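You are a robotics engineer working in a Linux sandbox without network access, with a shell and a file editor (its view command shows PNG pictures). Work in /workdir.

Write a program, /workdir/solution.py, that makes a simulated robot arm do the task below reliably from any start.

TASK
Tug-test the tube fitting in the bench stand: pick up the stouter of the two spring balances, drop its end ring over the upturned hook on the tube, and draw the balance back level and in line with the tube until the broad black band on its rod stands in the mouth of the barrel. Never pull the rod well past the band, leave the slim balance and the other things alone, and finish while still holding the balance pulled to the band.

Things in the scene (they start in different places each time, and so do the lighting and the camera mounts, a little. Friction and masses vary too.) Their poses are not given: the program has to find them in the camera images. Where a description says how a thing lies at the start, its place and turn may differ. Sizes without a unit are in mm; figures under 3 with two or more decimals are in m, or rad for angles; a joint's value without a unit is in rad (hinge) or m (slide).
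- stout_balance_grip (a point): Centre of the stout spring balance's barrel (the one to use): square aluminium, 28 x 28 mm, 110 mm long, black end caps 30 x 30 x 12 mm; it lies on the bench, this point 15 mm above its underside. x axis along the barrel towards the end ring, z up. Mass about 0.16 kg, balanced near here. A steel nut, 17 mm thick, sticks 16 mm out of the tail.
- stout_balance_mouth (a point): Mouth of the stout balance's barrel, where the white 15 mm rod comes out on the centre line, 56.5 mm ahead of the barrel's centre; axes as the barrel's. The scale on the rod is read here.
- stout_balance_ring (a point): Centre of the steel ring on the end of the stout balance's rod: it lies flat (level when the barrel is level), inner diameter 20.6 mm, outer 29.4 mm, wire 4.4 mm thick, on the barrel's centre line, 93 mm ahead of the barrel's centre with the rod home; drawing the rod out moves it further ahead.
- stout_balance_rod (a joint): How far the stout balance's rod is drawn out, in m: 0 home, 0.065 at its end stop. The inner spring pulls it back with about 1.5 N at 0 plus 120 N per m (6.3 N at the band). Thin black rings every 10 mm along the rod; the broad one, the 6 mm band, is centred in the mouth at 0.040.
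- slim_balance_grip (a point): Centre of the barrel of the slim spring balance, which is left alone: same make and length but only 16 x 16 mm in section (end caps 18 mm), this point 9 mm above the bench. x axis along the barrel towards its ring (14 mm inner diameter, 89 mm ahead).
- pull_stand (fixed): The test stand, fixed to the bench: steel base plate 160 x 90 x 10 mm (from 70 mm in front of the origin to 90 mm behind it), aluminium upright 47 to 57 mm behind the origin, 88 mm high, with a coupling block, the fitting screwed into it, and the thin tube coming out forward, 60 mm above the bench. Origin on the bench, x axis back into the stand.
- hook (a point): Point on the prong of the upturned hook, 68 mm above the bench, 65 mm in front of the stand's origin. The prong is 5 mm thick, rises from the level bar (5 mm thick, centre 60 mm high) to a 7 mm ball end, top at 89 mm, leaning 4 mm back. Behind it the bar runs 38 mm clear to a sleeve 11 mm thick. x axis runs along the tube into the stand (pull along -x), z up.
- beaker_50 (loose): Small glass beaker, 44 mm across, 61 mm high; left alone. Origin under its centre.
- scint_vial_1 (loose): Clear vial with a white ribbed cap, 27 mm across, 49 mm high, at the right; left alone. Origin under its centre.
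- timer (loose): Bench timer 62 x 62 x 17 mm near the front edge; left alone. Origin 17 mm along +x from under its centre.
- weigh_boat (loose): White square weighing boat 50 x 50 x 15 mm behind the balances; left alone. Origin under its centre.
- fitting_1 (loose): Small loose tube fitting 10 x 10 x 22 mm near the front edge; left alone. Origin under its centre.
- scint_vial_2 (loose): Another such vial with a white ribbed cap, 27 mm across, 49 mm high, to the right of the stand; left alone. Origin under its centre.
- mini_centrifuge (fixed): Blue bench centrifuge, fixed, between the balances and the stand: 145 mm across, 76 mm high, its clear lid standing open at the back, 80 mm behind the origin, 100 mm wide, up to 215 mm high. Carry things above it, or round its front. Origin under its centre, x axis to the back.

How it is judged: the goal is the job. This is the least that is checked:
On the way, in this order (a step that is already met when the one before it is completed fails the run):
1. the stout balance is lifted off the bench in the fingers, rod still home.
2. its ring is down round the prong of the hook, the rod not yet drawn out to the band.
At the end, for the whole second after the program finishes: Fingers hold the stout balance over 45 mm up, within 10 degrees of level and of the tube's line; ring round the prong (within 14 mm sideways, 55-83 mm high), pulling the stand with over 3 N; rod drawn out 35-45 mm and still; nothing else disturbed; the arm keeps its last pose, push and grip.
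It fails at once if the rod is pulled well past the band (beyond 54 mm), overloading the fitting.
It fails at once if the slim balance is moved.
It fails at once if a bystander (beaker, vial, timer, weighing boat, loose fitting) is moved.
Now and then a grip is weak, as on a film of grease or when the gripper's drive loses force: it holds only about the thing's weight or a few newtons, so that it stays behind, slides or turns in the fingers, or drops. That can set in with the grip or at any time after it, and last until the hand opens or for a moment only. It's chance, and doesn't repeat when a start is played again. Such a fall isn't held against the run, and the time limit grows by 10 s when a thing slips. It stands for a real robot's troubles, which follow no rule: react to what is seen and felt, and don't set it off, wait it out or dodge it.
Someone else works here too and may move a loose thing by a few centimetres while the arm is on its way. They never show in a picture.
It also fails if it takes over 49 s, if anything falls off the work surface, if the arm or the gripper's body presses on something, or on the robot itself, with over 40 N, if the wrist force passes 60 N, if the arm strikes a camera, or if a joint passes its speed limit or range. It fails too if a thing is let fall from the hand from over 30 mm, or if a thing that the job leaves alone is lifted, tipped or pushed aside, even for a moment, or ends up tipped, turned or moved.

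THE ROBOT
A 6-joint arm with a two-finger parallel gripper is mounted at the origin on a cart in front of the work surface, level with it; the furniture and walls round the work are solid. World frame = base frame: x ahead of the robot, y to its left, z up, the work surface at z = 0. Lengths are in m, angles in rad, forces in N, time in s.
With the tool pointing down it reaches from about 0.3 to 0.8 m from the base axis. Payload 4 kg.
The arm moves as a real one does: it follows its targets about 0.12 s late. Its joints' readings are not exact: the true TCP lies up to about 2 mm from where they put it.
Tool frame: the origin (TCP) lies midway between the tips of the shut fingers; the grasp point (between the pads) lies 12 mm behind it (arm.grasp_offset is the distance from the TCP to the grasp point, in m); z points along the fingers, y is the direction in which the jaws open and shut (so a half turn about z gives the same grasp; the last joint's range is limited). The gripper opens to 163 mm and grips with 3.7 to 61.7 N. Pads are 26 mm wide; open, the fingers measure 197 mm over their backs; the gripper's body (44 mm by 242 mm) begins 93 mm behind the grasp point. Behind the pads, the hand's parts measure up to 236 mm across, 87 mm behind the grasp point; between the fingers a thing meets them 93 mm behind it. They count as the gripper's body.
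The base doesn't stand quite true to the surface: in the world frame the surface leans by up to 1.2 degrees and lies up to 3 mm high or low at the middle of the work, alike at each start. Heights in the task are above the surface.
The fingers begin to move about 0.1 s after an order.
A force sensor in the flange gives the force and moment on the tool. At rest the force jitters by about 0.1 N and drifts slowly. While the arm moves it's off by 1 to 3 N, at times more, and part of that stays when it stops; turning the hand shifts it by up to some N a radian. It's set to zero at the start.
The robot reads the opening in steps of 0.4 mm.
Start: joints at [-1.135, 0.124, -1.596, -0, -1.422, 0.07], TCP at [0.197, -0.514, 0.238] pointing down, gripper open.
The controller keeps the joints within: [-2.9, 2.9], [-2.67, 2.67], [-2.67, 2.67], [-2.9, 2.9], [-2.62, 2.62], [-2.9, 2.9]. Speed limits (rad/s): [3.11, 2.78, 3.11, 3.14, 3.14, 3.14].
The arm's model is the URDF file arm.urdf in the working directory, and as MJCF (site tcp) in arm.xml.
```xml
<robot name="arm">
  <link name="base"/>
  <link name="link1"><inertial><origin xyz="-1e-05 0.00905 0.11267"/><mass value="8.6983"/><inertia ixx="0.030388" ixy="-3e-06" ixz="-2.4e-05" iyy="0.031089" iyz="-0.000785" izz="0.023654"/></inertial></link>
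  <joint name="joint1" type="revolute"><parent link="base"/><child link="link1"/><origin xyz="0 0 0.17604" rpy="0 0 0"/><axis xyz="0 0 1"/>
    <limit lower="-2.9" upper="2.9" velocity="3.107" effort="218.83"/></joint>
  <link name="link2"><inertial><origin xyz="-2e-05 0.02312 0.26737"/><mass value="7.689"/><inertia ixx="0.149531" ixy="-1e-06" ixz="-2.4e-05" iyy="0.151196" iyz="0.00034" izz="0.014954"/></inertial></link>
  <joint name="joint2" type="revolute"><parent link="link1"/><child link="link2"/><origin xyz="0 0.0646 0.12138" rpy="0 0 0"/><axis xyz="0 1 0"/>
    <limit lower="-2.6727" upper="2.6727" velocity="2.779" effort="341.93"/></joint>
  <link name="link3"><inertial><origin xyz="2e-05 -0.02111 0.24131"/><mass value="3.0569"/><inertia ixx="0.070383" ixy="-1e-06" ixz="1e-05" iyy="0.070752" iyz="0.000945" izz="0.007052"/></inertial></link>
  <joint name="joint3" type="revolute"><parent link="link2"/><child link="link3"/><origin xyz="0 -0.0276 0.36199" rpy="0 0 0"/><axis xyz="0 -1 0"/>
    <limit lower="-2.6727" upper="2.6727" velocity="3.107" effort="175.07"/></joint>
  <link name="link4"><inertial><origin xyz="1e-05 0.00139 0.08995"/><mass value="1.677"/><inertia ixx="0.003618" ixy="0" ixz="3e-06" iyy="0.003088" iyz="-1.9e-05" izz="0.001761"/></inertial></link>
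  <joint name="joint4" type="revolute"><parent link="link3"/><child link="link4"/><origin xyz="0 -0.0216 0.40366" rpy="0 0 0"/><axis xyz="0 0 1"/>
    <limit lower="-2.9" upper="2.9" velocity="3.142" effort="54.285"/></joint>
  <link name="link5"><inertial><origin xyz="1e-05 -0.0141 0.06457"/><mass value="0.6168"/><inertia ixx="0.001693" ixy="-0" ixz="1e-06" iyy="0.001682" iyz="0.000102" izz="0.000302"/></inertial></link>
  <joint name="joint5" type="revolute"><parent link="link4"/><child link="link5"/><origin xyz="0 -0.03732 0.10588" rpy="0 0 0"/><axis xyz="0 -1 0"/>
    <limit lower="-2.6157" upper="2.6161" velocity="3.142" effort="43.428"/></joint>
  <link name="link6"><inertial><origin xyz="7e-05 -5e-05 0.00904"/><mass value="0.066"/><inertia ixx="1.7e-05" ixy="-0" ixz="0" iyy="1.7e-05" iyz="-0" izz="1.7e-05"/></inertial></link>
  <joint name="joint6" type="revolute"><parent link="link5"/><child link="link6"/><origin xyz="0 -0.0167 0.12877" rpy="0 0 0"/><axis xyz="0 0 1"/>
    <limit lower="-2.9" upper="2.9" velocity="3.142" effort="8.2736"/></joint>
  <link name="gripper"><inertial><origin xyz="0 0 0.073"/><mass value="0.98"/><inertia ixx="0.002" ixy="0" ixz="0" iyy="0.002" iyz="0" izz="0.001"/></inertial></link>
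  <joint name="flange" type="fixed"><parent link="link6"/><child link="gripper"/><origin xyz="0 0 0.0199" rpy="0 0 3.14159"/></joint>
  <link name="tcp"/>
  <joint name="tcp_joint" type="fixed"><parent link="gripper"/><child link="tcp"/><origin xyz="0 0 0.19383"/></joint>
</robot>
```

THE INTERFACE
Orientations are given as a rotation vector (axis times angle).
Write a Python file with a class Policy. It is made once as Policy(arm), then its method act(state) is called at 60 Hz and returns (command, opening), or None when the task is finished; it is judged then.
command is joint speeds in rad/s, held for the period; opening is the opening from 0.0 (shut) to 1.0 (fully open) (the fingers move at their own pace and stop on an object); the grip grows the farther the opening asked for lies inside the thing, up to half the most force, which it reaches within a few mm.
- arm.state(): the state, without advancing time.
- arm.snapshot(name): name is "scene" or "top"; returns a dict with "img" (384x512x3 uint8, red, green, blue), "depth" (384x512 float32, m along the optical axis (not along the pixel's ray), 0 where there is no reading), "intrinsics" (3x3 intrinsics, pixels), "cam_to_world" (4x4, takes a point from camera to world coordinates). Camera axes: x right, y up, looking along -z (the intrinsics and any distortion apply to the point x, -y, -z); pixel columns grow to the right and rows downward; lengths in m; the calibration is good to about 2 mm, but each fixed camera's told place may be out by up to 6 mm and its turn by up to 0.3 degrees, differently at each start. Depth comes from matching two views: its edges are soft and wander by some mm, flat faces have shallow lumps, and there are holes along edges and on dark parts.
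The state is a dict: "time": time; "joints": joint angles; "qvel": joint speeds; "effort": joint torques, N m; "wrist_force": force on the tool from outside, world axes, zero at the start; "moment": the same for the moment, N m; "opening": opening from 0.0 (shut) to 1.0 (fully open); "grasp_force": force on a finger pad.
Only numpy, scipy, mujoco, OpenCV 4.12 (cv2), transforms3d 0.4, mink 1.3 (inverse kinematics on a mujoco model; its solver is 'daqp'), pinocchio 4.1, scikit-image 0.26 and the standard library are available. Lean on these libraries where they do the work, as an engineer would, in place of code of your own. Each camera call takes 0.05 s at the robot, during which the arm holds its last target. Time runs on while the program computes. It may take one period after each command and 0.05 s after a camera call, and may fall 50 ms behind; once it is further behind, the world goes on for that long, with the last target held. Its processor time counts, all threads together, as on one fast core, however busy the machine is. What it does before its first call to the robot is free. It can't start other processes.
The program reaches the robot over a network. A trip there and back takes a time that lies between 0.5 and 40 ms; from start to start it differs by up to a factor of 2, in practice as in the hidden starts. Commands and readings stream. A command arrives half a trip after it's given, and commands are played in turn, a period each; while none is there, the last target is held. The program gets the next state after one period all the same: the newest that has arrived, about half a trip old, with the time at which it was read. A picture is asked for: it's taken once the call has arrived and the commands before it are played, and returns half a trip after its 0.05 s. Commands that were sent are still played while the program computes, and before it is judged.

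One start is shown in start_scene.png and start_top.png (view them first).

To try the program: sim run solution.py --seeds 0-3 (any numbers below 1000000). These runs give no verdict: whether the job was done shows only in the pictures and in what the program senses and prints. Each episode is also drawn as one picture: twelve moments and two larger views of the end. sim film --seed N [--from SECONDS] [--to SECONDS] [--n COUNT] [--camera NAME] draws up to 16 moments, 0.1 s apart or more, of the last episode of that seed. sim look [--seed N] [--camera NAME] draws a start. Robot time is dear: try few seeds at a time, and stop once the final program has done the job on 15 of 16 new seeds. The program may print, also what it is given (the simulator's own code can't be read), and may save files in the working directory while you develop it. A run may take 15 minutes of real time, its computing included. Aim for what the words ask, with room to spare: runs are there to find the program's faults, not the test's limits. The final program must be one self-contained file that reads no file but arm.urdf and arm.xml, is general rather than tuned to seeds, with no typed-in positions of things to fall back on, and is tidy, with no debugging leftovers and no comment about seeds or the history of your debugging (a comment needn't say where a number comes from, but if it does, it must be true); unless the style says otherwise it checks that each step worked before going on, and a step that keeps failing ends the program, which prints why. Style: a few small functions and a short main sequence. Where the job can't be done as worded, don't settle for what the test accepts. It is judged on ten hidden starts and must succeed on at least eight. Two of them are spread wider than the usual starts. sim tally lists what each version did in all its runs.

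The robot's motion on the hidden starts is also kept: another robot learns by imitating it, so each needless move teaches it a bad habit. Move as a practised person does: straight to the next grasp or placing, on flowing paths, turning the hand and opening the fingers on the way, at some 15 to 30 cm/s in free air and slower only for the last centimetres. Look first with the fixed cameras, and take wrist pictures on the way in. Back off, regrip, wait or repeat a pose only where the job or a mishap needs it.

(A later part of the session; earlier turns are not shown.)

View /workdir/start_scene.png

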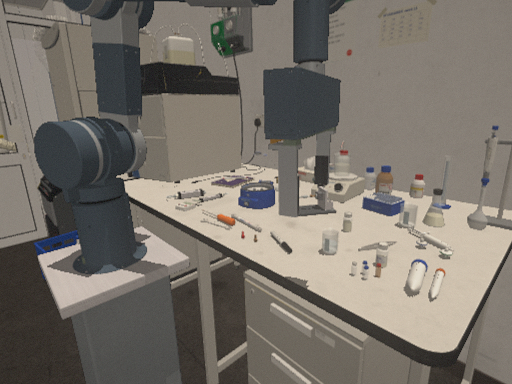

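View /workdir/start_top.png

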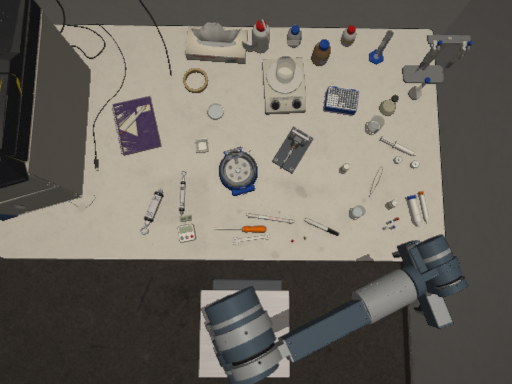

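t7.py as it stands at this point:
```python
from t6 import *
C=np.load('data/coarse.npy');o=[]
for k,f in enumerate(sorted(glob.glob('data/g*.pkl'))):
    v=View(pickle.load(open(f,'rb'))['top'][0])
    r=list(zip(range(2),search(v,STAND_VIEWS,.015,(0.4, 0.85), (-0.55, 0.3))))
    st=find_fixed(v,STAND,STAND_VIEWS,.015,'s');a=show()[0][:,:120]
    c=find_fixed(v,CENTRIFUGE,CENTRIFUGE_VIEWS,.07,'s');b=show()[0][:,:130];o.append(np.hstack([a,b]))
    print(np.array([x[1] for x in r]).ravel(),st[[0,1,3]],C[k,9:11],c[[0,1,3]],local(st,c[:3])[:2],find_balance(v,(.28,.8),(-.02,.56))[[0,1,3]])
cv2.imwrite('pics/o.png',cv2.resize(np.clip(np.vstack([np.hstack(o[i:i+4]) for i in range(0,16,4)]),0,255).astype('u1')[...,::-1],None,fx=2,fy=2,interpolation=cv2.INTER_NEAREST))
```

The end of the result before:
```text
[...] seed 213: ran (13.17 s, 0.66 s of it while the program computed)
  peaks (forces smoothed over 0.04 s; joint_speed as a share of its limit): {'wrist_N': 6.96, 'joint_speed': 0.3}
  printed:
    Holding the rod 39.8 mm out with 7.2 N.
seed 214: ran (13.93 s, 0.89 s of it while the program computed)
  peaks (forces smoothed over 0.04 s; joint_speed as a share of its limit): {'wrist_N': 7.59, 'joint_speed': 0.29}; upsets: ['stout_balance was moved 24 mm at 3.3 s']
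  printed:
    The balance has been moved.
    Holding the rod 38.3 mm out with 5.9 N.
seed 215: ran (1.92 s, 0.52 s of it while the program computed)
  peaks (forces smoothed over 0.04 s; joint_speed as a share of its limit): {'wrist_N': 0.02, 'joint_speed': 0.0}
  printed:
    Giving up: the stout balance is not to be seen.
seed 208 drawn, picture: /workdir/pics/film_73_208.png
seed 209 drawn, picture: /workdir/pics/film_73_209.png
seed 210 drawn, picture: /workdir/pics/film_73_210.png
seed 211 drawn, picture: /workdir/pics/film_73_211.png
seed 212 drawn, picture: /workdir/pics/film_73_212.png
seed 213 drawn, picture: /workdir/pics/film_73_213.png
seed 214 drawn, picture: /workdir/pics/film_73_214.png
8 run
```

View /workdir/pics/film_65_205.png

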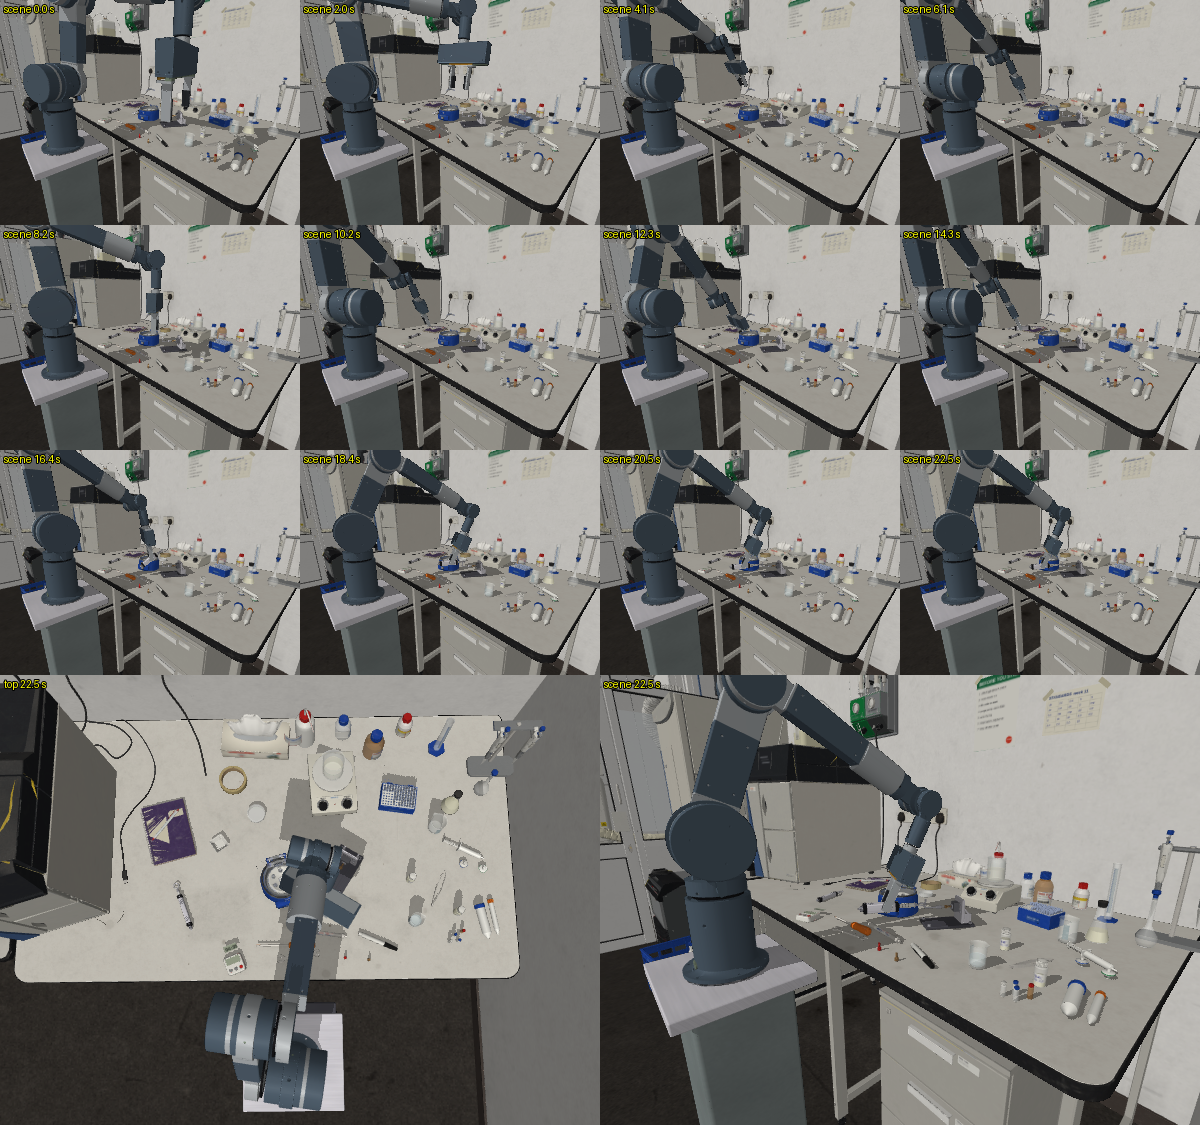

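```bash
cd /workdir; p=$(sim look --seed 215 --camera top | sed 's/.*: //'); q=$(sim look --seed 211 --camera top | sed 's/.*: //'); python3 -c "
import cv2,numpy as np
cv2.imwrite('pics/o.png',np.hstack([cv2.resize(cv2.imread(f)[100:270,100:330],None,fx=4,fy=4,interpolation=cv2.INTER_CUBIC) for f in ('$p','$q')]))"; cp $p looks/215.png; sim film --seed 211 --from 7 --to 22 --n 12 --camera top; sim tally | tail -5
```

View /workdir/pics/o.png

View /workdir/pics/film_73_211.png

```text
picture: /workdir/pics/part_2_211.png
version 18, dev_tilt.py: 1 runs, on seeds 114; peak wrist force 18 N, highest fall 0 mm, largest shift of a thing to be left alone 0 mm
version 19, dev_slack.py: 1 runs, on seeds 112; peak wrist force 7 N, highest fall 14 mm, largest shift of a thing to be left alone 0 mm
version 20, dev_fake.py: 2 runs, on seeds 4,107; peak wrist force 60 N, highest fall 0 mm, largest shift of a thing to be left alone 0 mm
version 21, dev_fake.py: 1 runs, on seeds 4; peak wrist force 7 N, highest fall 1 mm, largest shift of a thing to be left alone 0 mm
version 22, solution.py as it stands: 16 runs, on seeds 200-215; peak wrist force 9 N, highest fall 0 mm, largest shift of a thing to be left alone 16 mm
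```

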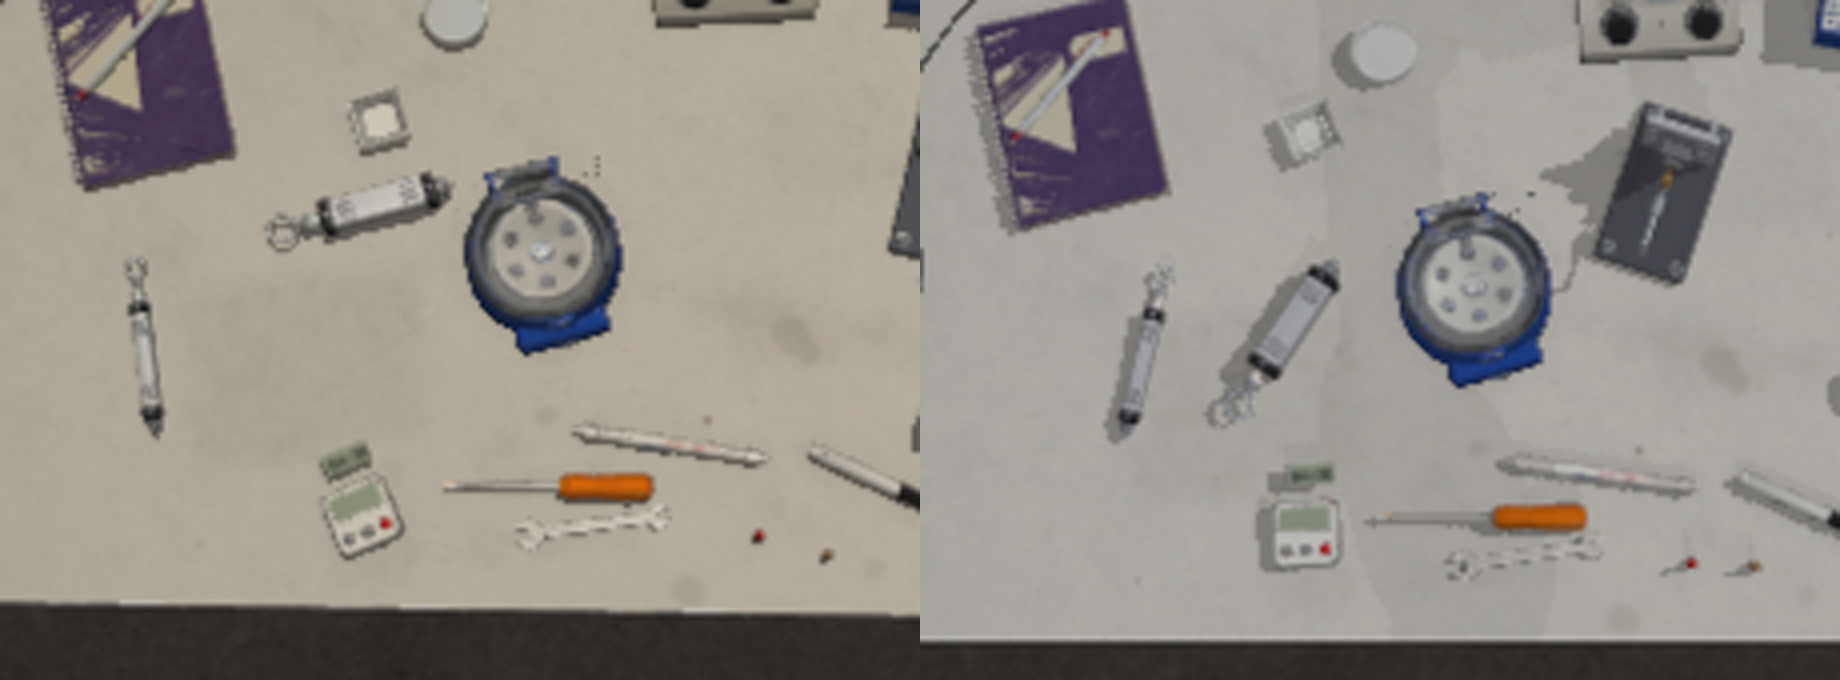

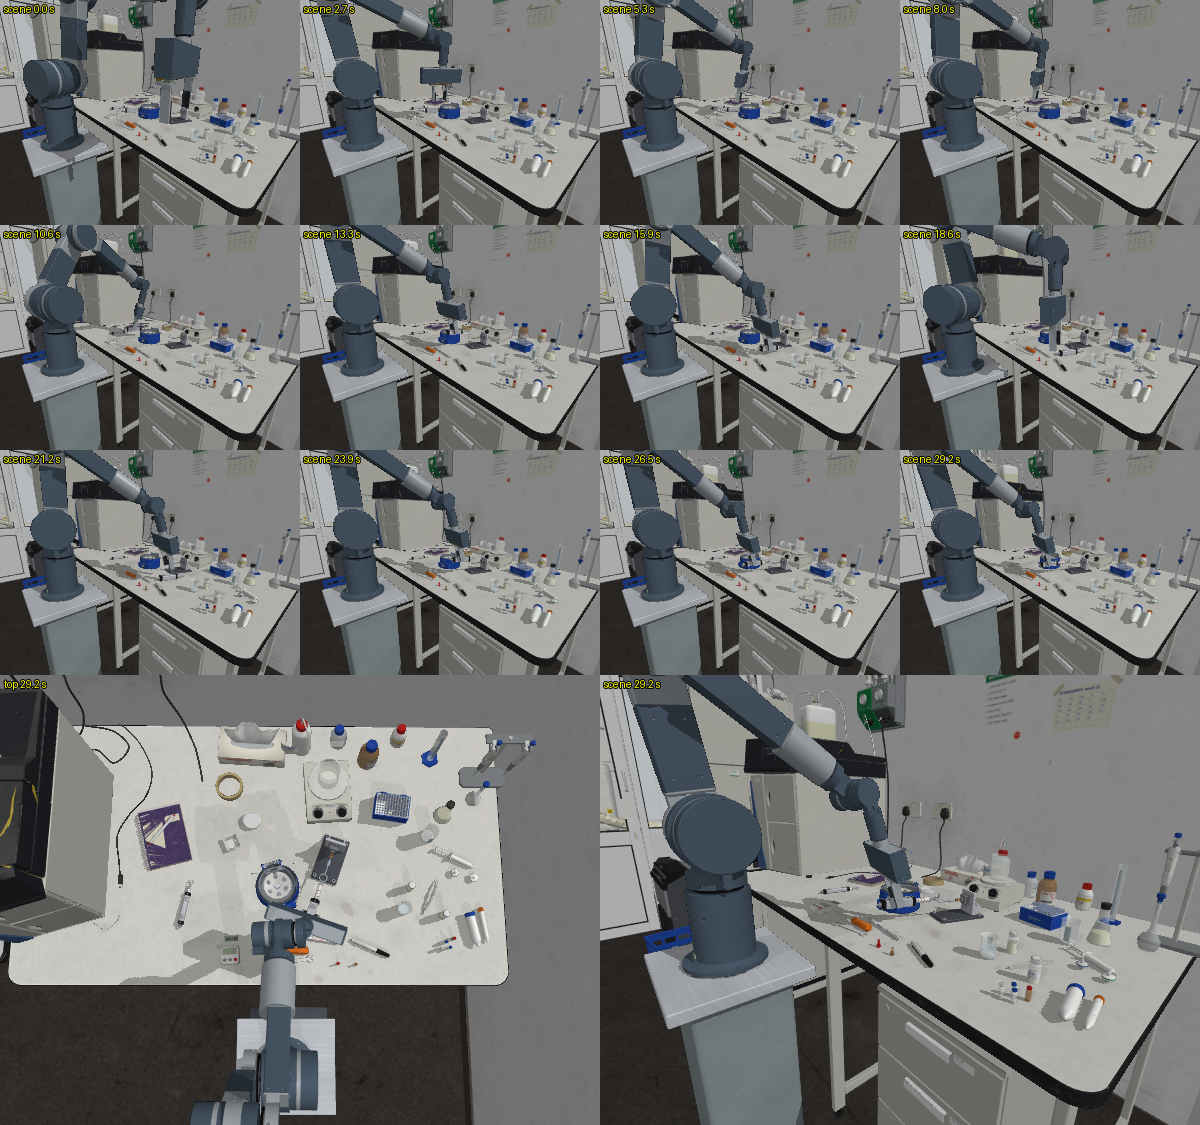

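```bash
cd /workdir; sim tally | cut -c1-200; for s in $(seq 200 214); do sim film --seed $s --from 0 --to 40 --n 2 --camera top | sed 's/.*: //'; done > fl.txt; head -2 fl.txt; python3 - <<'E'
import cv2,numpy as np
o=[]
for f in open('fl.txt').read().split():
    im=cv2.imread(f);h,w=im.shape[:2];a,b=im[:,:w//2],im[:,w//2:]
    if not o:print(im.shape)
    g=[cv2.cvtColor(x,cv2.COLOR_BGR2GRAY) for x in (a,b)];c=np.dstack([g[0],g[0],g[1]])[int(h*.27):int(h*.72),int(w/2*.2):int(w/2*.85)]
    c=cv2.resize(c,(640,332),interpolation=cv2.INTER_CUBIC);cv2.putText(c,f[-7:],(0,15),0,.6,(0,0,255));o.append(c)
cv2.imwrite('pics/o.png',np.vstack([np.hstack(o[i:i+3]) for i in range(0,15,3)]))
E
```

View /workdir/pics/o.png

```text
versions 1-10: 38 runs
version 11, dev_tilt.py: 1 runs, on seeds 12; peak wrist force 5 N, highest fall 42 mm, largest shift of a thing to be left alone 0 mm
version 12, dev_carry.py: 1 runs, on seeds 10; peak wrist force 11 N, highest fall 12 mm, largest shift of a thing to be left alone 0 mm
version 13, dev.py: 8 runs, on seeds 101,106,117,123,125,132-133,146; peak wrist force 58 N, highest fall 0 mm, largest shift of a thing to be left alone 0 mm
version 14, dev.py: 1 runs, on seeds 106; peak wrist force 8 N, highest fall 4 mm, largest shift of a thing to be left alone 0 mm
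version 15, dev_slack.py: 1 runs, on seeds 104; peak wrist force 7 N, highest fall 15 mm, largest shift of a thing to be left alone 0 mm
version 16, dev_tilt.py: 1 runs, on seeds 111; peak wrist force 7 N, highest fall 31 mm, largest shift of a thing to be left alone 0 mm
version 17, dev_slack.py: 1 runs, on seeds 112; peak wrist force 6 N, highest fall 0 mm, largest shift of a thing to be left alone 0 mm
version 18, dev_tilt.py: 1 runs, on seeds 114; peak wrist force 18 N, highest fall 0 mm, largest shift of a thing to be left alone 0 mm
version 19, dev_slack.py: 1 runs, on seeds 112; peak wrist force 7 N, highest fall 14 mm, largest shift of a thing to be left alone 0 mm
version 20, dev_fake.py: 2 runs, on seeds 4,107; peak wrist force 60 N, highest fall 0 mm, largest shift of a thing to be left alone 0 mm
version 21, dev_fake.py: 1 runs, on seeds 4; peak wrist force 7 N, highest fall 1 mm, largest shift of a thing to be left alone 0 mm
version 22, solution.py as it stands: 16 runs, on seeds 200-215; peak wrist force 9 N, highest fall 0 mm, largest shift of a thing to be left alone 16 mm
/workdir/pics/part_3_200.png
/workdir/pics/part_4_201.png
(450, 1200, 3)
```

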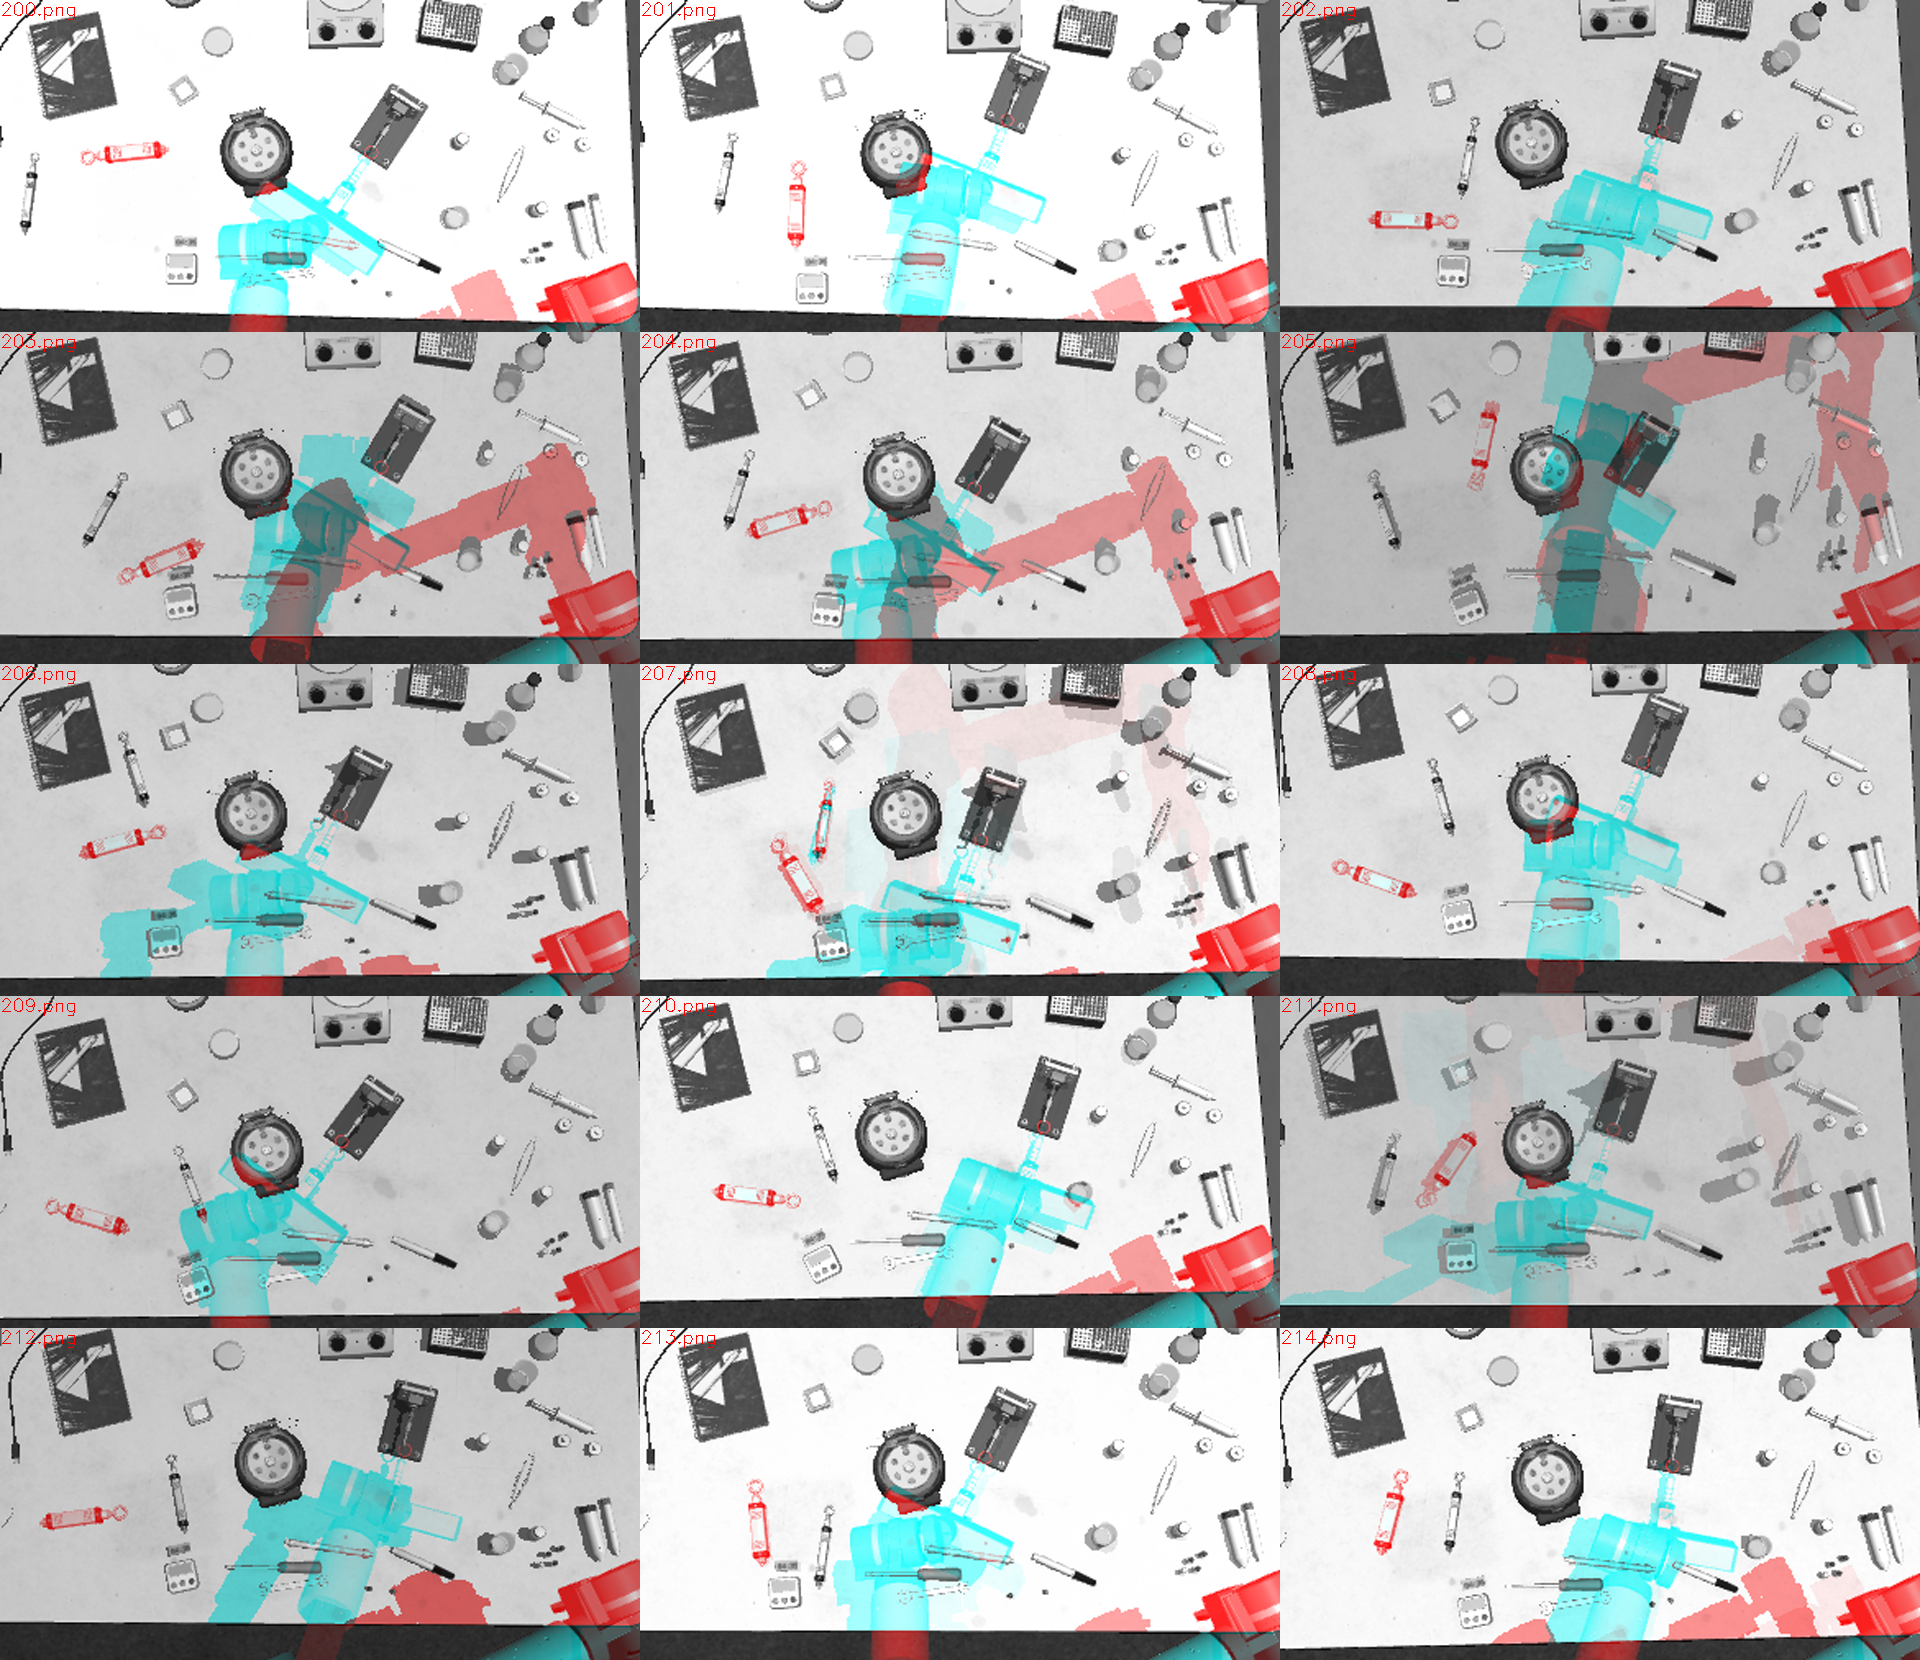

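```bash
cd /workdir && cat -n solution.py | sed -n 1,470p
```

```bash
cd /workdir && cat -n solution.py | sed -n 470,940p
```

```bash
cd /workdir && ls; cat grab.py rec.py; cat t7.py; sim tally | tail -30
```

```text
     1	"""Tug-test a tube fitting with the stout spring balance.
     2	
     3	The things are found by drawing simple shapes and comparing them with the pictures. The hand
     4	leans back while it holds the balance, so that the top camera sees past the wrist: ring and
     5	hook are then measured in the same pictures and the cameras' mounting errors cancel. The draw
     6	is counted from where the wrist feels the ring catch, and is checked by sight and by force.
     7	
     8	A pose is (x, y, z, yaw, pitch); a positive pitch dips its x axis.
     9	"""
    10	from collections import deque
    11	from itertools import product
    12	
    13	import cv2
    14	import mink
    15	import mujoco
    16	import numpy as np
    17	from scipy.ndimage import distance_transform_edt, map_coordinates
    18	from scipy.spatial import cKDTree
    19	
    20	cv2.setNumThreads(1)
    21	
    22	X, Y, Z, YAW, PITCH = range(5)
    23	DT = 1 / 60
    24	FAST, BRISK, SLOW, DRAW = 0.28, 0.18, 0.05, 0.038   # m/s
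    25	FULL_GAP, OPEN_GAP, EASED_GAP, SHUT_GAP = 0.163, 0.060, 0.044, 0.010
    26	FIRM = 22.0                                 # N on a pad; a sound grip gives about 31
    27	WRIST_RANGE = 2.84
    28	LEAN, MAX_LEAN = np.radians([15, 22])       # more would fold the elbow to its limit at a near stand
    29	CARRY_HEIGHT = 0.112
    30	GRIP_ABOVE_AXIS = 0.004                     # keeps the fingertips off the bench
    31	RING_AT, RING_PLAY, BAND = 0.093, 0.0078, 0.040
    32	SPRING_PRELOAD, SPRING_RATE = 1.5, 120.0    # N, N/m
    33	PRONG_X, PULL_HEIGHT = -0.0645, 0.071       # where the ring bears on the prong, in the stand's frame
    34	BALL_AHEAD = 0.002                          # the ring goes over the ball this far towards the stand
    35	RESTING_HEIGHT, RESTING_PITCH = 0.062, np.radians(-19)  # ring on the hook's bar, tail on the bench
    36	ATTEMPTS = 6
    37	
    38	
    39	class Mishap(Exception):
    40	    """A step did not work; the message says what was seen or felt."""
    41	
    42	
    43	class Slipped(Mishap):
    44	    """The balance is still in the fingers but has to be gripped anew."""
    45	
    46	
    47	class Lost(Mishap):
    48	    """The balance is not where it was thought to be."""
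    49	
    50	
    51	class Dropped(Lost):
    52	    """The balance has slid out of the fingers."""
    53	
    54	
    55	# ---------------------------------------------------------------- geometry
    56	
    57	def bench_z(x, y):
    58	    """The bench's plane, which is the same at each start; calibrated with the depth cameras."""
    59	    return 0.002 + 0.018 * (x - 0.5) + 0.002 * y
    60	
    61	
    62	def wrap(angle):
    63	    return (angle + np.pi) % (2 * np.pi) - np.pi
    64	
    65	
    66	def axes(pose):
    67	    cy, sy, cp, sp = np.cos(pose[YAW]), np.sin(pose[YAW]), np.cos(pose[PITCH]), np.sin(pose[PITCH])
    68	    return np.array([[cy * cp, -sy, cy * sp], [sy * cp, cy, sy * sp], [-sp, 0, cp]])
    69	
    70	
    71	def place(pose, points):
    72	    return np.asarray(points) @ axes(pose).T + pose[:3]
    73	
    74	
    75	def local(pose, points):
    76	    return (points - pose[:3]) @ axes(pose)
    77	
    78	
    79	def shifted(pose, x=0.0, y=0.0, z=0.0, yaw=0.0, pitch=0.0):
    80	    return np.r_[place(pose, (x, y, z)), pose[YAW] + yaw, pose[PITCH] + pitch]
    81	
    82	
    83	def at_height(pose, height):
    84	    return np.r_[pose[:2], bench_z(*pose[:2]) + height, pose[3:]]
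    85	
    86	
    87	def on_bench(x, y, yaw, height=0.0):
    88	    rise = bench_z(x + np.cos(yaw), y + np.sin(yaw)) - bench_z(x, y)
    89	    return np.array([x, y, bench_z(x, y) + height, yaw, -rise])
    90	
    91	
    92	def corners(pose, xs, half_width, zs):
    93	    return place(pose, list(product(xs, (-half_width, half_width), zs)))
    94	
    95	
    96	# ---------------------------------------------------------------- shapes, given in mm
    97	# A shape is a list of parts: (points, wire thickness or 0 for a solid, top material, side material).
    98	
    99	GROUND, SHADOW, BLACK, LIGHT, SIDE, STEEL, WHITE, DARK, BRASS, WIRE, BLUE = range(11)
   100	GREYS = np.array([1.0, 0.6, 0.2, 1.05, 0.5, 0.6, 1.0, 0.4, 0.5, 0.75, 0.3])    # per material, bench = 1
   101	RELIEF = np.array([0.0, 0.0, 1.0, 1.0, 1.0, 0.7, 0.4, 0.15, 0.7, 0.1, 1.0])    # how it stands out in depth
   102	
   103	
   104	def box(xs, half_width, zs, top, side, y=0):
   105	    points = [(a, y + b * half_width, c) for c in zs for a, b in zip(np.repeat(xs, 2), (-1, 1, 1, -1))]
   106	    return np.array(points) / 1000, 0, top, side
   107	
   108	
   109	def drum(radius, zs, material):
   110	    turn = np.linspace(0, 2 * np.pi, 24, endpoint=False)
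   111	    points = [(radius * np.cos(a), radius * np.sin(a), z) for z in zs for a in turn]
   112	    return np.array(points) / 1000, 0, material, material
   113	
   114	
   115	def wire(points, thickness, material):
   116	    return np.array(points) / 1000, thickness / 1000, material, material
   117	
   118	
   119	def hoop(x, z, radius, thickness, material):
   120	    turn = np.linspace(0, 2 * np.pi, 13)
   121	    return wire(np.c_[x + radius * np.cos(turn), radius * np.sin(turn), np.full(13, z)], thickness, material)
   122	
   123	
   124	def balance_shape(half=14, ring_at=93, ring_radius=12.5):
   125	    cap, nut, rod = half + 1, 0.6 * half, 0.5 * half
   126	    return [box((-71, -55), nut, (-nut, nut), STEEL, STEEL),
   127	            box((-55, -43), cap, (-cap, cap), BLACK, BLACK),
   128	            box((-43, 43), half, (-half, half), LIGHT, SIDE),
   129	            box((43, 55), cap, (-cap, cap), BLACK, BLACK),
   130	            box((55, ring_at - 24), rod, (-rod, rod), WHITE, WHITE),
   131	            wire([(ring_at - 21, 0, 0), (ring_at - 14, 0, 0)], nut, WIRE),
   132	            hoop(ring_at, 0, ring_radius, 4.4, WIRE)]
   133	
   134	
   135	STOUT = balance_shape()
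   136	SLIM = balance_shape(8, 89, 8.5)
   137	STAND = [box((-70, 90), 45, (0, 10), DARK, DARK),
   138	         box((47, 57), 35, (10, 88), LIGHT, SIDE),
   139	         box((29, 47), 14, (46, 74), STEEL, STEEL),
   140	         wire([(6, 0, 60), (20, 0, 60)], 10, BRASS),
   141	         wire([(-21, 0, 60), (-12, 0, 60)], 11, WHITE),
   142	         wire([(-62, 0, 86), (-66, 0, 62), (-63, 0, 60), (0, 0, 60)], 5, WIRE)]
   143	CENTRIFUGE = [drum(72, (0, 35), BLUE), box((-88, -60), 40, (0, 40), BLUE, BLUE), drum(68, (0, 76), BLUE),
   144	              drum(44, (68, 70), LIGHT)]
   145	HAND = [box((-17, 17), 9, (-13, 93), DARK, DARK, y) for y in (-23, 23)] + [box((-26, 26), 123, (90, 182), DARK, DARK)]
   146	
   147	# Points on the centrifuge's lid, and balls (x, y, z, radius) round the hand and what it holds, in m.
   148	LID = list(product((0.072, 0.088), np.linspace(-0.055, 0.055, 9), np.linspace(0.08, 0.215, 10)))
   149	HAND_BALLS = np.array([*product([0], np.linspace(-0.1, 0.1, 5), (0.115, 0.16), [0.03]),
   150	                       *product(np.linspace(-0.06, 0.095, 4), [0], [0], [0.02]),
   151	                       (0, 0, 0.05, 0.045), (0, 0, 0.24, 0.05), (0, 0, 0.33, 0.105)])
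   152	
   153	
   154	# ---------------------------------------------------------------- vision
   155	
   156	class View:
   157	    """One camera picture, in which shapes can be drawn for comparison."""
   158	    FINE = 4    # drawn samples per pixel, each way
   159	
   160	    def __init__(self, shot, shift=0.0):
   161	        self.img = cv2.GaussianBlur(shot["img"].astype(np.float32), (5, 5), 0.6)
   162	        self.depth, self.K = shot["depth"], shot["intrinsics"]
   163	        self.R, self.eye = shot["cam_to_world"][:3, :3], shot["cam_to_world"][:3, 3] + shift
   164	
   165	    def project(self, points):
   166	        p = (points - self.eye) @ self.R
   167	        return self.K[:2, 2] + p[..., :2] / p[..., 2:] * [-self.K[0, 0], self.K[1, 1]]
   168	
   169	    def cloud(self):
   170	        rows, cols = np.nonzero(self.depth)
   171	        rays = np.c_[cols, rows, np.ones(len(rows))] @ np.linalg.inv(self.K).T * [1, -1, -1]
   172	        return rays * self.depth[rows, cols, None] @ self.R.T + self.eye
   173	
   174	    def window(self, points, margin):
   175	        px, size = self.project(points), np.array(self.img.shape[1::-1])
   176	        lo = np.clip(px.min(0) - margin, 0, size - 8).astype(int)
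   177	        hi = np.clip(px.max(0) + margin + 1, lo + 8, size).astype(int)
   178	        return np.s_[lo[1]:hi[1], lo[0]:hi[0]]
   179	
   180	    def plan(self, xs, ys, height):
   181	        """Maps on the grid xs by ys at a level above the bench: grey (bench = 1) and relief (80 mm = 1)."""
   182	        x, y = np.meshgrid(xs, ys, indexing="ij")
   183	        points = np.dstack([x, y, bench_z(x, y) + height])
   184	        px = self.project(points).astype(np.float32)
   185	        grey = cv2.remap(self.img, px, None, cv2.INTER_LINEAR).mean(2)
   186	        depth = cv2.remap(self.depth, px, None, cv2.INTER_NEAREST)
   187	        relief = np.where(depth > 0, height + (self.eye - points) @ self.R[:, 2] - depth, 0)
   188	        return grey / np.median(grey), np.float32(relief / 0.08)
   189	
   190	    def cover(self, window, shape, pose, sun=None):
   191	        """Share of each pixel that each material covers; sun is the shadow's offset per height."""
   192	        rows, cols = window
   193	        h, w, n = rows.stop - rows.start, cols.stop - cols.start, self.FINE
   194	        canvas = np.zeros((h * n, w * n), np.uint8)
   195	        points = place(pose, np.vstack([part[0] for part in shape]))
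   196	        ends = np.cumsum([0] + [len(part[0]) for part in shape])
   197	        eye = local(pose, self.eye)
   198	        zoom = n * self.K[0, 0] / np.linalg.norm(eye)
   199	        bases_then_far = np.argsort([-np.inf if top in (DARK, BLUE) else -abs(p[0, X] - eye[X])
   200	                                     for p, _, top, _ in shape], kind="stable")
   201	        layers = [(points, None)]
   202	        if sun is not None:
   203	            height = points[:, 2:] - bench_z(points[:, :1], points[:, 1:2])
   204	            layers.insert(0, (points + height * [*sun, -1], SHADOW))
   205	        for world, shadow in layers:
   206	            px = np.int32(np.rint(16 * ((self.project(world) - [cols.start, rows.start] + 0.5) * n - 0.5)))
   207	            for i in bases_then_far:
   208	                p, (_, thickness, top, side) = px[ends[i]:ends[i + 1]], shape[i]
   209	                if thickness:
   210	                    cv2.polylines(canvas, [p], False, shadow or top, max(1, round(thickness * zoom) - 1), shift=4)
   211	                else:
   212	                    cv2.fillConvexPoly(canvas, cv2.convexHull(p), shadow or side, shift=4)
   213	                    cv2.fillConvexPoly(canvas, p[len(p) // 2:], shadow or top, shift=4)
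   214	        cell = len(GREYS) * ((np.arange(h * n) // n * w)[:, None] + np.arange(w * n) // n)
   215	        count = np.bincount((cell + canvas).ravel(), minlength=h * w * len(GREYS))
   216	        return cv2.GaussianBlur(np.float32(count.reshape(h, w, -1)) / n ** 2, (5, 5), 0.8)
   217	
   218	
   219	class Patch:
   220	    """The part of a picture round some points, to be explained by a drawing (shape, pose[, sun]).
   221	
   222	    The ground is plain, or else the backdrop picture. Stray shadows may darken a pixel by the share `dimming`.
   223	    """
   224	    TRUST = np.where(np.isin(np.arange(len(GREYS)), (BLACK, LIGHT, WHITE)), 10.0, 1.0)    # pixels' worth, of GREYS
   225	
   226	    def __init__(self, view, points, backdrop=None, dimming=0.0, margin=5):
   227	        self.view, self.window, self.dimming = view, view.window(points, margin), dimming
   228	        self.seen = view.img[self.window].reshape(-1, 3)
   229	        behind = self.seen if backdrop is None else backdrop[self.window].reshape(-1, 3)
   230	        self.bench = np.percentile(behind, 75, axis=0)
   231	        self.ground = np.tile(self.bench, (len(behind), 1)) if backdrop is None else behind
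   232	        self.valid = np.ones(len(self.seen))
   233	
   234	    def cover(self, drawing):
   235	        return self.view.cover(self.window, *drawing).reshape(len(self.seen), -1)
   236	
   237	    def compare(self, drawing):
   238	        """Fit a colour to each material; returns a painter of covers, residuals, weights and a robust cost."""
   239	        cover, usual = self.cover(drawing), np.outer(GREYS, self.bench)
   240	        colours, lit = usual, np.ones((len(cover), 1))
   241	
   242	        def paint(cover):
   243	            return lit * (cover @ colours + cover[:, :1] * (self.ground - self.bench))
   244	
   245	        for refit in (True, True, False):
   246	            if self.dimming:
   247	                ratio = lit * self.seen.sum(1, keepdims=True) / (paint(cover).sum(1, keepdims=True) + 1)
   248	                lit = np.clip(0.15 + 0.85 * ratio, 1 - self.dimming, 1)
   249	            residual = self.seen - paint(cover)
   250	            misfit = (residual ** 2).sum(1) / 30 ** 2
   251	            weight = self.valid / (1 + misfit)
   252	            if refit:
   253	                weighted = (lit * cover).T * weight
   254	                colours = colours + np.linalg.solve(weighted @ (lit * cover) + np.diag(self.TRUST),
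   255	                                                    weighted @ residual + self.TRUST[:, None] * (usual - colours))
   256	        return paint, residual, weight, self.valid @ np.log1p(misfit)
   257	
   258	    def bare_cost(self):
   259	        """The cost with nothing drawn in the patch."""
   260	        return self.compare((STOUT, on_bench(5.0, 0.0, 0.0)))[3]
   261	
   262	
   263	def fit(patches, drawing, guesses, steps, rounds):
   264	    """Refine the best of the guesses p until drawing(p) explains the patches; returns p and its cost."""
   265	    def cost(p):
   266	        return sum(patch.compare(drawing(p))[3] for patch in patches)
   267	
   268	    p, steps = np.array(min(guesses, key=cost), float), np.array(steps)
   269	    for _ in range(rounds):
   270	        normal, gradient = 500 * np.eye(len(p)), np.zeros(len(p))
   271	        for patch in patches:
   272	            paint, residual, weight, _ = patch.compare(drawing(p))
   273	            slopes = np.array([paint(patch.cover(drawing(p + d)) - patch.cover(drawing(p - d))).ravel()
   274	                               for d in np.diag(steps)]) / 2
   275	            weighted = slopes * np.repeat(weight, 3)
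   276	            normal += weighted @ slopes.T
   277	            gradient += weighted @ residual.ravel()
   278	        p = p + steps * np.clip(np.linalg.solve(normal, gradient), -2, 2)
   279	    return p, cost(p)
   280	
   281	
   282	CELL, REACH = 0.004, 30     # plan views: size of a cell, and cells from a template's centre to its edge
   283	
   284	
   285	def templates(shape, degrees):
   286	    """Plan views of a shape at each yaw, each with a mask that reaches a little past its outline."""
   287	    size, distance = 2 * REACH + 1, 100.0
   288	    overhead = View({"img": np.zeros((size, size, 3)), "depth": None,
   289	                     "intrinsics": np.array([[distance / CELL, 0, REACH], [0, distance / CELL, REACH], [0, 0, 1]]),
   290	                     "cam_to_world": np.array([[0, -1, 0, 0], [1, 0, 0, 0], [0, 0, 1, distance], [0, 0, 0, 1]])})
   291	    result = []
   292	    for yaw in np.radians(degrees):
   293	        cover = overhead.cover(np.s_[0:size, 0:size], shape, np.array([0, 0, 0, yaw, 0]))
   294	        outline = cv2.convexHull(cv2.findNonZero(np.uint8(cover[..., GROUND] < 0.5)))
   295	        mask = cv2.dilate(cv2.fillConvexPoly(np.zeros((size, size), np.float32), outline, 1), np.ones((5, 5)))
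   296	        result.append((yaw, np.float32([cover @ GREYS, cover @ RELIEF]), mask))
   297	    return result
   298	
   299	
   300	STOUT_VIEWS = templates(STOUT, np.arange(0, 360, 7.5))
   301	STAND_VIEWS = templates(STAND, np.arange(-90, 91, 10))
   302	CENTRIFUGE_VIEWS = templates(CENTRIFUGE, np.arange(-60, 61, 15))
   303	
   304	
   305	def correlate(image, pattern, mask):
   306	    """Normalised correlation under a mask, with a floor on the contrast so that bare bench scores low."""
   307	    kernel = mask * (pattern - np.average(pattern, weights=mask))
   308	    mean, square = (cv2.matchTemplate(a, mask / mask.sum(), cv2.TM_CCORR) for a in (image, image ** 2))
   309	    spread = np.sqrt(np.maximum(square - mean ** 2, 0.01) * mask.sum())
   310	    return cv2.matchTemplate(image, kernel / np.linalg.norm(kernel), cv2.TM_CCORR) / spread
   311	
   312	
   313	def search(top, views, height, xs, ys):
   314	    """Yield (x, y, yaw) where the templates match within the ranges xs and ys, the best place first."""
   315	    xs, ys = (np.arange(lo - REACH * CELL, hi + REACH * CELL, CELL) for lo, hi in (xs, ys))
   316	    grey, relief = top.plan(xs, ys, height)
   317	    scores = [0.6 * correlate(grey, p[0], mask) + 0.4 * correlate(relief, p[1], mask) for _, p, mask in views]
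   318	    best, which = np.max(scores, 0), np.argmax(scores, 0)
   319	    while best.max() > 0.45:
   320	        i, j = np.unravel_index(best.argmax(), best.shape)
   321	        yield xs[i + REACH], ys[j + REACH], views[which[i, j]][0]
   322	        cv2.circle(best, (int(j), int(i)), 9, -1, -1)
   323	
   324	
   325	def find_fixed(top, shape, views, height, name):
   326	    """Pose of a thing fixed to the bench; the template match is loose along its x axis, so that is scanned."""
   327	    for x, y, yaw in search(top, views, height, (0.4, 0.85), (-0.55, 0.3)):
   328	        patch = Patch(top, place(on_bench(x, y, yaw), np.vstack([part[0] for part in shape])), margin=9)
   329	        for rounds in (3, 4):
   330	            guesses = [(x + d * np.cos(yaw), y + d * np.sin(yaw), yaw) for d in np.linspace(-0.024, 0.024, 17)]
   331	            (x, y, yaw), _ = fit([patch], lambda p: (shape, on_bench(*p)), guesses, (0.0015, 0.0015, 0.025), rounds)
   332	        return on_bench(x, y, yaw)
   333	    raise Mishap(f"the {name} is not to be seen")
   334	
   335	
   336	def fit_lying(patch, shape, height, x, y, yaw):
   337	    """Pose and cost of a balance lying on the bench, fitted together with its shadow."""
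   338	    guesses = [(x, y, yaw, *sun) for sun in product((-0.6, -0.2, 0.2, 0.6), repeat=2)]
   339	    p, cost = fit([patch], lambda p: (shape, on_bench(*p[:3], height), p[3:]), guesses,
   340	                  (0.002, 0.002, 0.04, 0.1, 0.1), 3)
   341	    return on_bench(*p[:3], height), cost
   342	
   343	
   344	def find_balance(top, xs, ys, backdrop=None):
   345	    """Pose of the stout balance lying within the ranges xs and ys."""
   346	    for _, (x, y, yaw) in zip(range(5), search(top, STOUT_VIEWS, 0.022, xs, ys)):
   347	        rough = on_bench(x, y, yaw)
   348	        patch = Patch(top, corners(rough, (-0.11, 0.11), 0.02, (0, 0.03)), backdrop)
   349	        patch.valid = patch.cover(([box((-115, 115), 24, (0, 30), DARK, DARK)], rough))[:, DARK]
   350	        pose, cost = min((fit_lying(patch, STOUT, 0.015, x, y, yaw + turn) for turn in (0, np.pi)), key=lambda r: r[1])
   351	        if cost < 0.55 * patch.bare_cost() and cost < fit_lying(patch, SLIM, 0.009, x, y, pose[YAW])[1]:
   352	            return pose
   353	    raise Lost("the stout balance is not to be seen")
   354	
   355	
   356	def scene_shift(scene, shape, pose, near=None):
   357	    """The shift of the scene camera that makes it see a thing where the top camera does."""
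   358	    patch = Patch(scene, place(pose, np.vstack([part[0] for part in shape])))
   359	    across = scene.R[:, :2]
   360	    guesses = product(np.linspace(-0.018, 0.018, 7), repeat=2) if near is None else [-near @ across]
   361	    p, _ = fit([patch], lambda p: (shape, np.r_[pose[:3] + across @ p, pose[3:]]), guesses, (0.002, 0.002), 5)
   362	    return -across @ p
   363	
   364	
   365	def without(view, balance):
   366	    """The picture with the balance painted out."""
   367	    window = view.window(corners(balance, (-0.09, 0.13), 0.035, (-0.025, 0.025)), 2)
   368	    share = view.cover(window, [box((-85, 122), 30, (-23, 23), DARK, DARK)], balance)[..., [DARK]]
   369	    img = view.img.copy()
   370	    img[window] += share * (np.percentile(img[window], 75, axis=(0, 1)) - img[window])
   371	    return img
   372	
   373	
   374	def has_moved(before, balance, now):
   375	    """Whether pixels that showed the balance's dark parts have brightened; the hand's shadow only darkens."""
   376	    window = now.window(corners(balance, (-0.055, 0.055), 0.015, (-0.015, 0.015)), 4)
   377	    old, new = (view.img[window].max(2) for view in (before, now))
   378	    bench, black = np.percentile(old, 85), old.min()
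   379	    return np.sum((old < black + 0.35 * (bench - black)) & (new > old + 0.1 * (bench - black))) >= 2
   380	
   381	
   382	# ---------------------------------------------------------------- keeping clear
   383	
   384	def clear_line(stand, centrifuge, room, most):
   385	    """Frame on the bench under the prong, x along the tube; swung by up to `most` degrees
   386	    if need be, so that the hand's track keeps `room` from the centrifuge's centre."""
   387	    for swing in np.radians(np.arange(0, most + 0.1, 0.5)):
   388	        line = shifted(stand, x=PRONG_X, yaw=swing)
   389	        x, y, _ = local(line, centrifuge[:3])
   390	        if np.hypot(max(0.0, -0.16 - x), y) > room:
   391	            break
   392	    return line
   393	
   394	
   395	class Surroundings:
   396	    """What the hand and the balance must keep clear of, from the first top picture."""
   397	
   398	    def __init__(self, top, balance, centrifuge):
   399	        cloud = top.cloud()
   400	        tall = cloud[(cloud[:, Z] > 0.13) & (cloud[:, X] > 0.38)]    # the robot itself is nearer than that
   401	        self.tall = cKDTree(np.vstack([tall[::4], place(centrifuge, LID)]))
   402	        self.centrifuge = centrifuge
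   403	        self.xs, self.ys = np.arange(0.2, 0.85, CELL), np.arange(-0.55, 0.6, CELL)
   404	        grey, relief = top.plan(self.xs, self.ys, 0.01)
   405	        cluttered = (np.hypot(*np.gradient(grey)) > 0.035) | (grey < 0.45) | (relief > 0.4)
   406	        p = local(balance, np.dstack(np.meshgrid(self.xs, self.ys, [balance[Z]], indexing="ij")))
   407	        vacated = (abs(p[..., X] - 0.018) < 0.105) & (abs(p[..., Y]) < 0.03)
   408	        self.room = CELL * distance_transform_edt(~cluttered | vacated)
   409	
   410	    def crowding(self, hands):
   411	        """How far the hand poses, all told, intrude on a 25 mm margin round the tall things."""
   412	        centres = np.array([place(hand, HAND_BALLS[:, :3]) for hand in hands])
   413	        distance = self.tall.query(centres, distance_upper_bound=0.14)[0]
   414	        return np.maximum(0.0, np.max(0.025 + HAND_BALLS[:, 3] - distance, axis=1)).sum()
   415	
   416	    def route(self, start, goal, loaded):
   417	        """Waypoints of the shortest clear way to goal; a load goes round the centrifuge rather than over it."""
   418	        def poses(path):
   419	            return np.vstack([np.linspace(a, b, 2 + int(np.linalg.norm((b - a) * [1, 1, 1, 0.12, 0.2]) / 0.02))
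   420	                              for a, b in zip([start] + path, path)])
   421	
   422	        def length(path):
   423	            points = poses(path)[:, :3]
   424	            overhang = max(0.0, 0.12 - np.linalg.norm(points[:, :2] - self.centrifuge[:2], axis=1).min())
   425	            return np.linalg.norm(np.diff(points, axis=0), axis=1).sum() + 5 * loaded * overhang
   426	
   427	        def raised(pose, height):
   428	            return np.r_[pose[:2], max(pose[Z], height), pose[3:]]
   429	
   430	        paths = [[goal]]
   431	        for offset in ((-0.13, 0), (-0.17, 0), (-0.13, 0.1), (-0.13, 0.2), (-0.05, 0.26)):
   432	            via = self.centrifuge[:2] + offset
   433	            first, second = (np.linalg.norm(via - end[:2]) for end in (start, goal))
   434	            for share in (first / (first + second), 0, 1):    # of the turn and descent, done by the via point
   435	                paths.append([np.r_[via, (start + share * (goal - start))[Z:]], goal])
   436	        for height, path in product((0.18, 0.28), paths[:8]):
   437	            paths.append([raised(start, height), *path] if loaded else
   438	                         [raised(pose, height) for pose in [start, *path]] + [goal])
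   439	        paths.sort(key=length)
   440	        return (next((path for path in paths if self.crowding(poses(path)) < 0.006), None)
   441	                or min(paths, key=lambda path: self.crowding(poses(path))))
   442	
   443	    def free_spot(self, near, yaw):
   444	        """A bare place close to near where the balance can lie at the given yaw, fingers beside it."""
   445	        outline = [(x, 0, 0) for x in np.linspace(-0.06, 0.095, 9)] + [(0, -0.035, 0), (0, 0.035, 0)]
   446	
   447	        def merit(spot):
   448	            cells = (place(spot, outline)[:, :2] - [self.xs[0], self.ys[0]]) / CELL
   449	            return min(map_coordinates(self.room, cells.T, order=0).min(), 0.045) - 0.1 * np.hypot(*(spot - near)[:2])
   450	
   451	        spots = [on_bench(*(near[:2] + step), yaw, 0.015) for step in product(np.linspace(-0.15, 0.15, 17), repeat=2)]
   452	        spots = sorted((s for s in spots if 0.39 < np.hypot(*s[:2]) < 0.7), key=merit, reverse=True)
   453	        return next((s for s in spots if not self.crowding([shifted(s, pitch=-LEAN)])), spots[0])
   454	
   455	
   456	# ---------------------------------------------------------------- motion
   457	
   458	class Hand:
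   459	    """Streams the grasp point along smoothed straight lines. Hand axes: y across the jaws, z up the fingers."""
   460	    BLEND = np.hanning(30)[1:-1] / np.hanning(30).sum()
   461	
   462	    def __init__(self, arm):
   463	        model = mujoco.MjModel.from_xml_path("arm.xml")
   464	        self.config, self.trial = mink.Configuration(model), mink.Configuration(model)
   465	        self.task = mink.FrameTask("tcp", "site", position_cost=1.0, orientation_cost=0.3)
   466	        self.limits = [mink.ConfigurationLimit(model, min_distance_from_limits=0.02),
   467	                       mink.VelocityLimit(model, {f"joint{i}": 2.5 for i in range(1, 7)})]
   468	        self.tip = arm.grasp_offset
   469	        self.states = deque([arm.state()], 12)
   470	        self.config.update(self.states[-1]["joints"])
```

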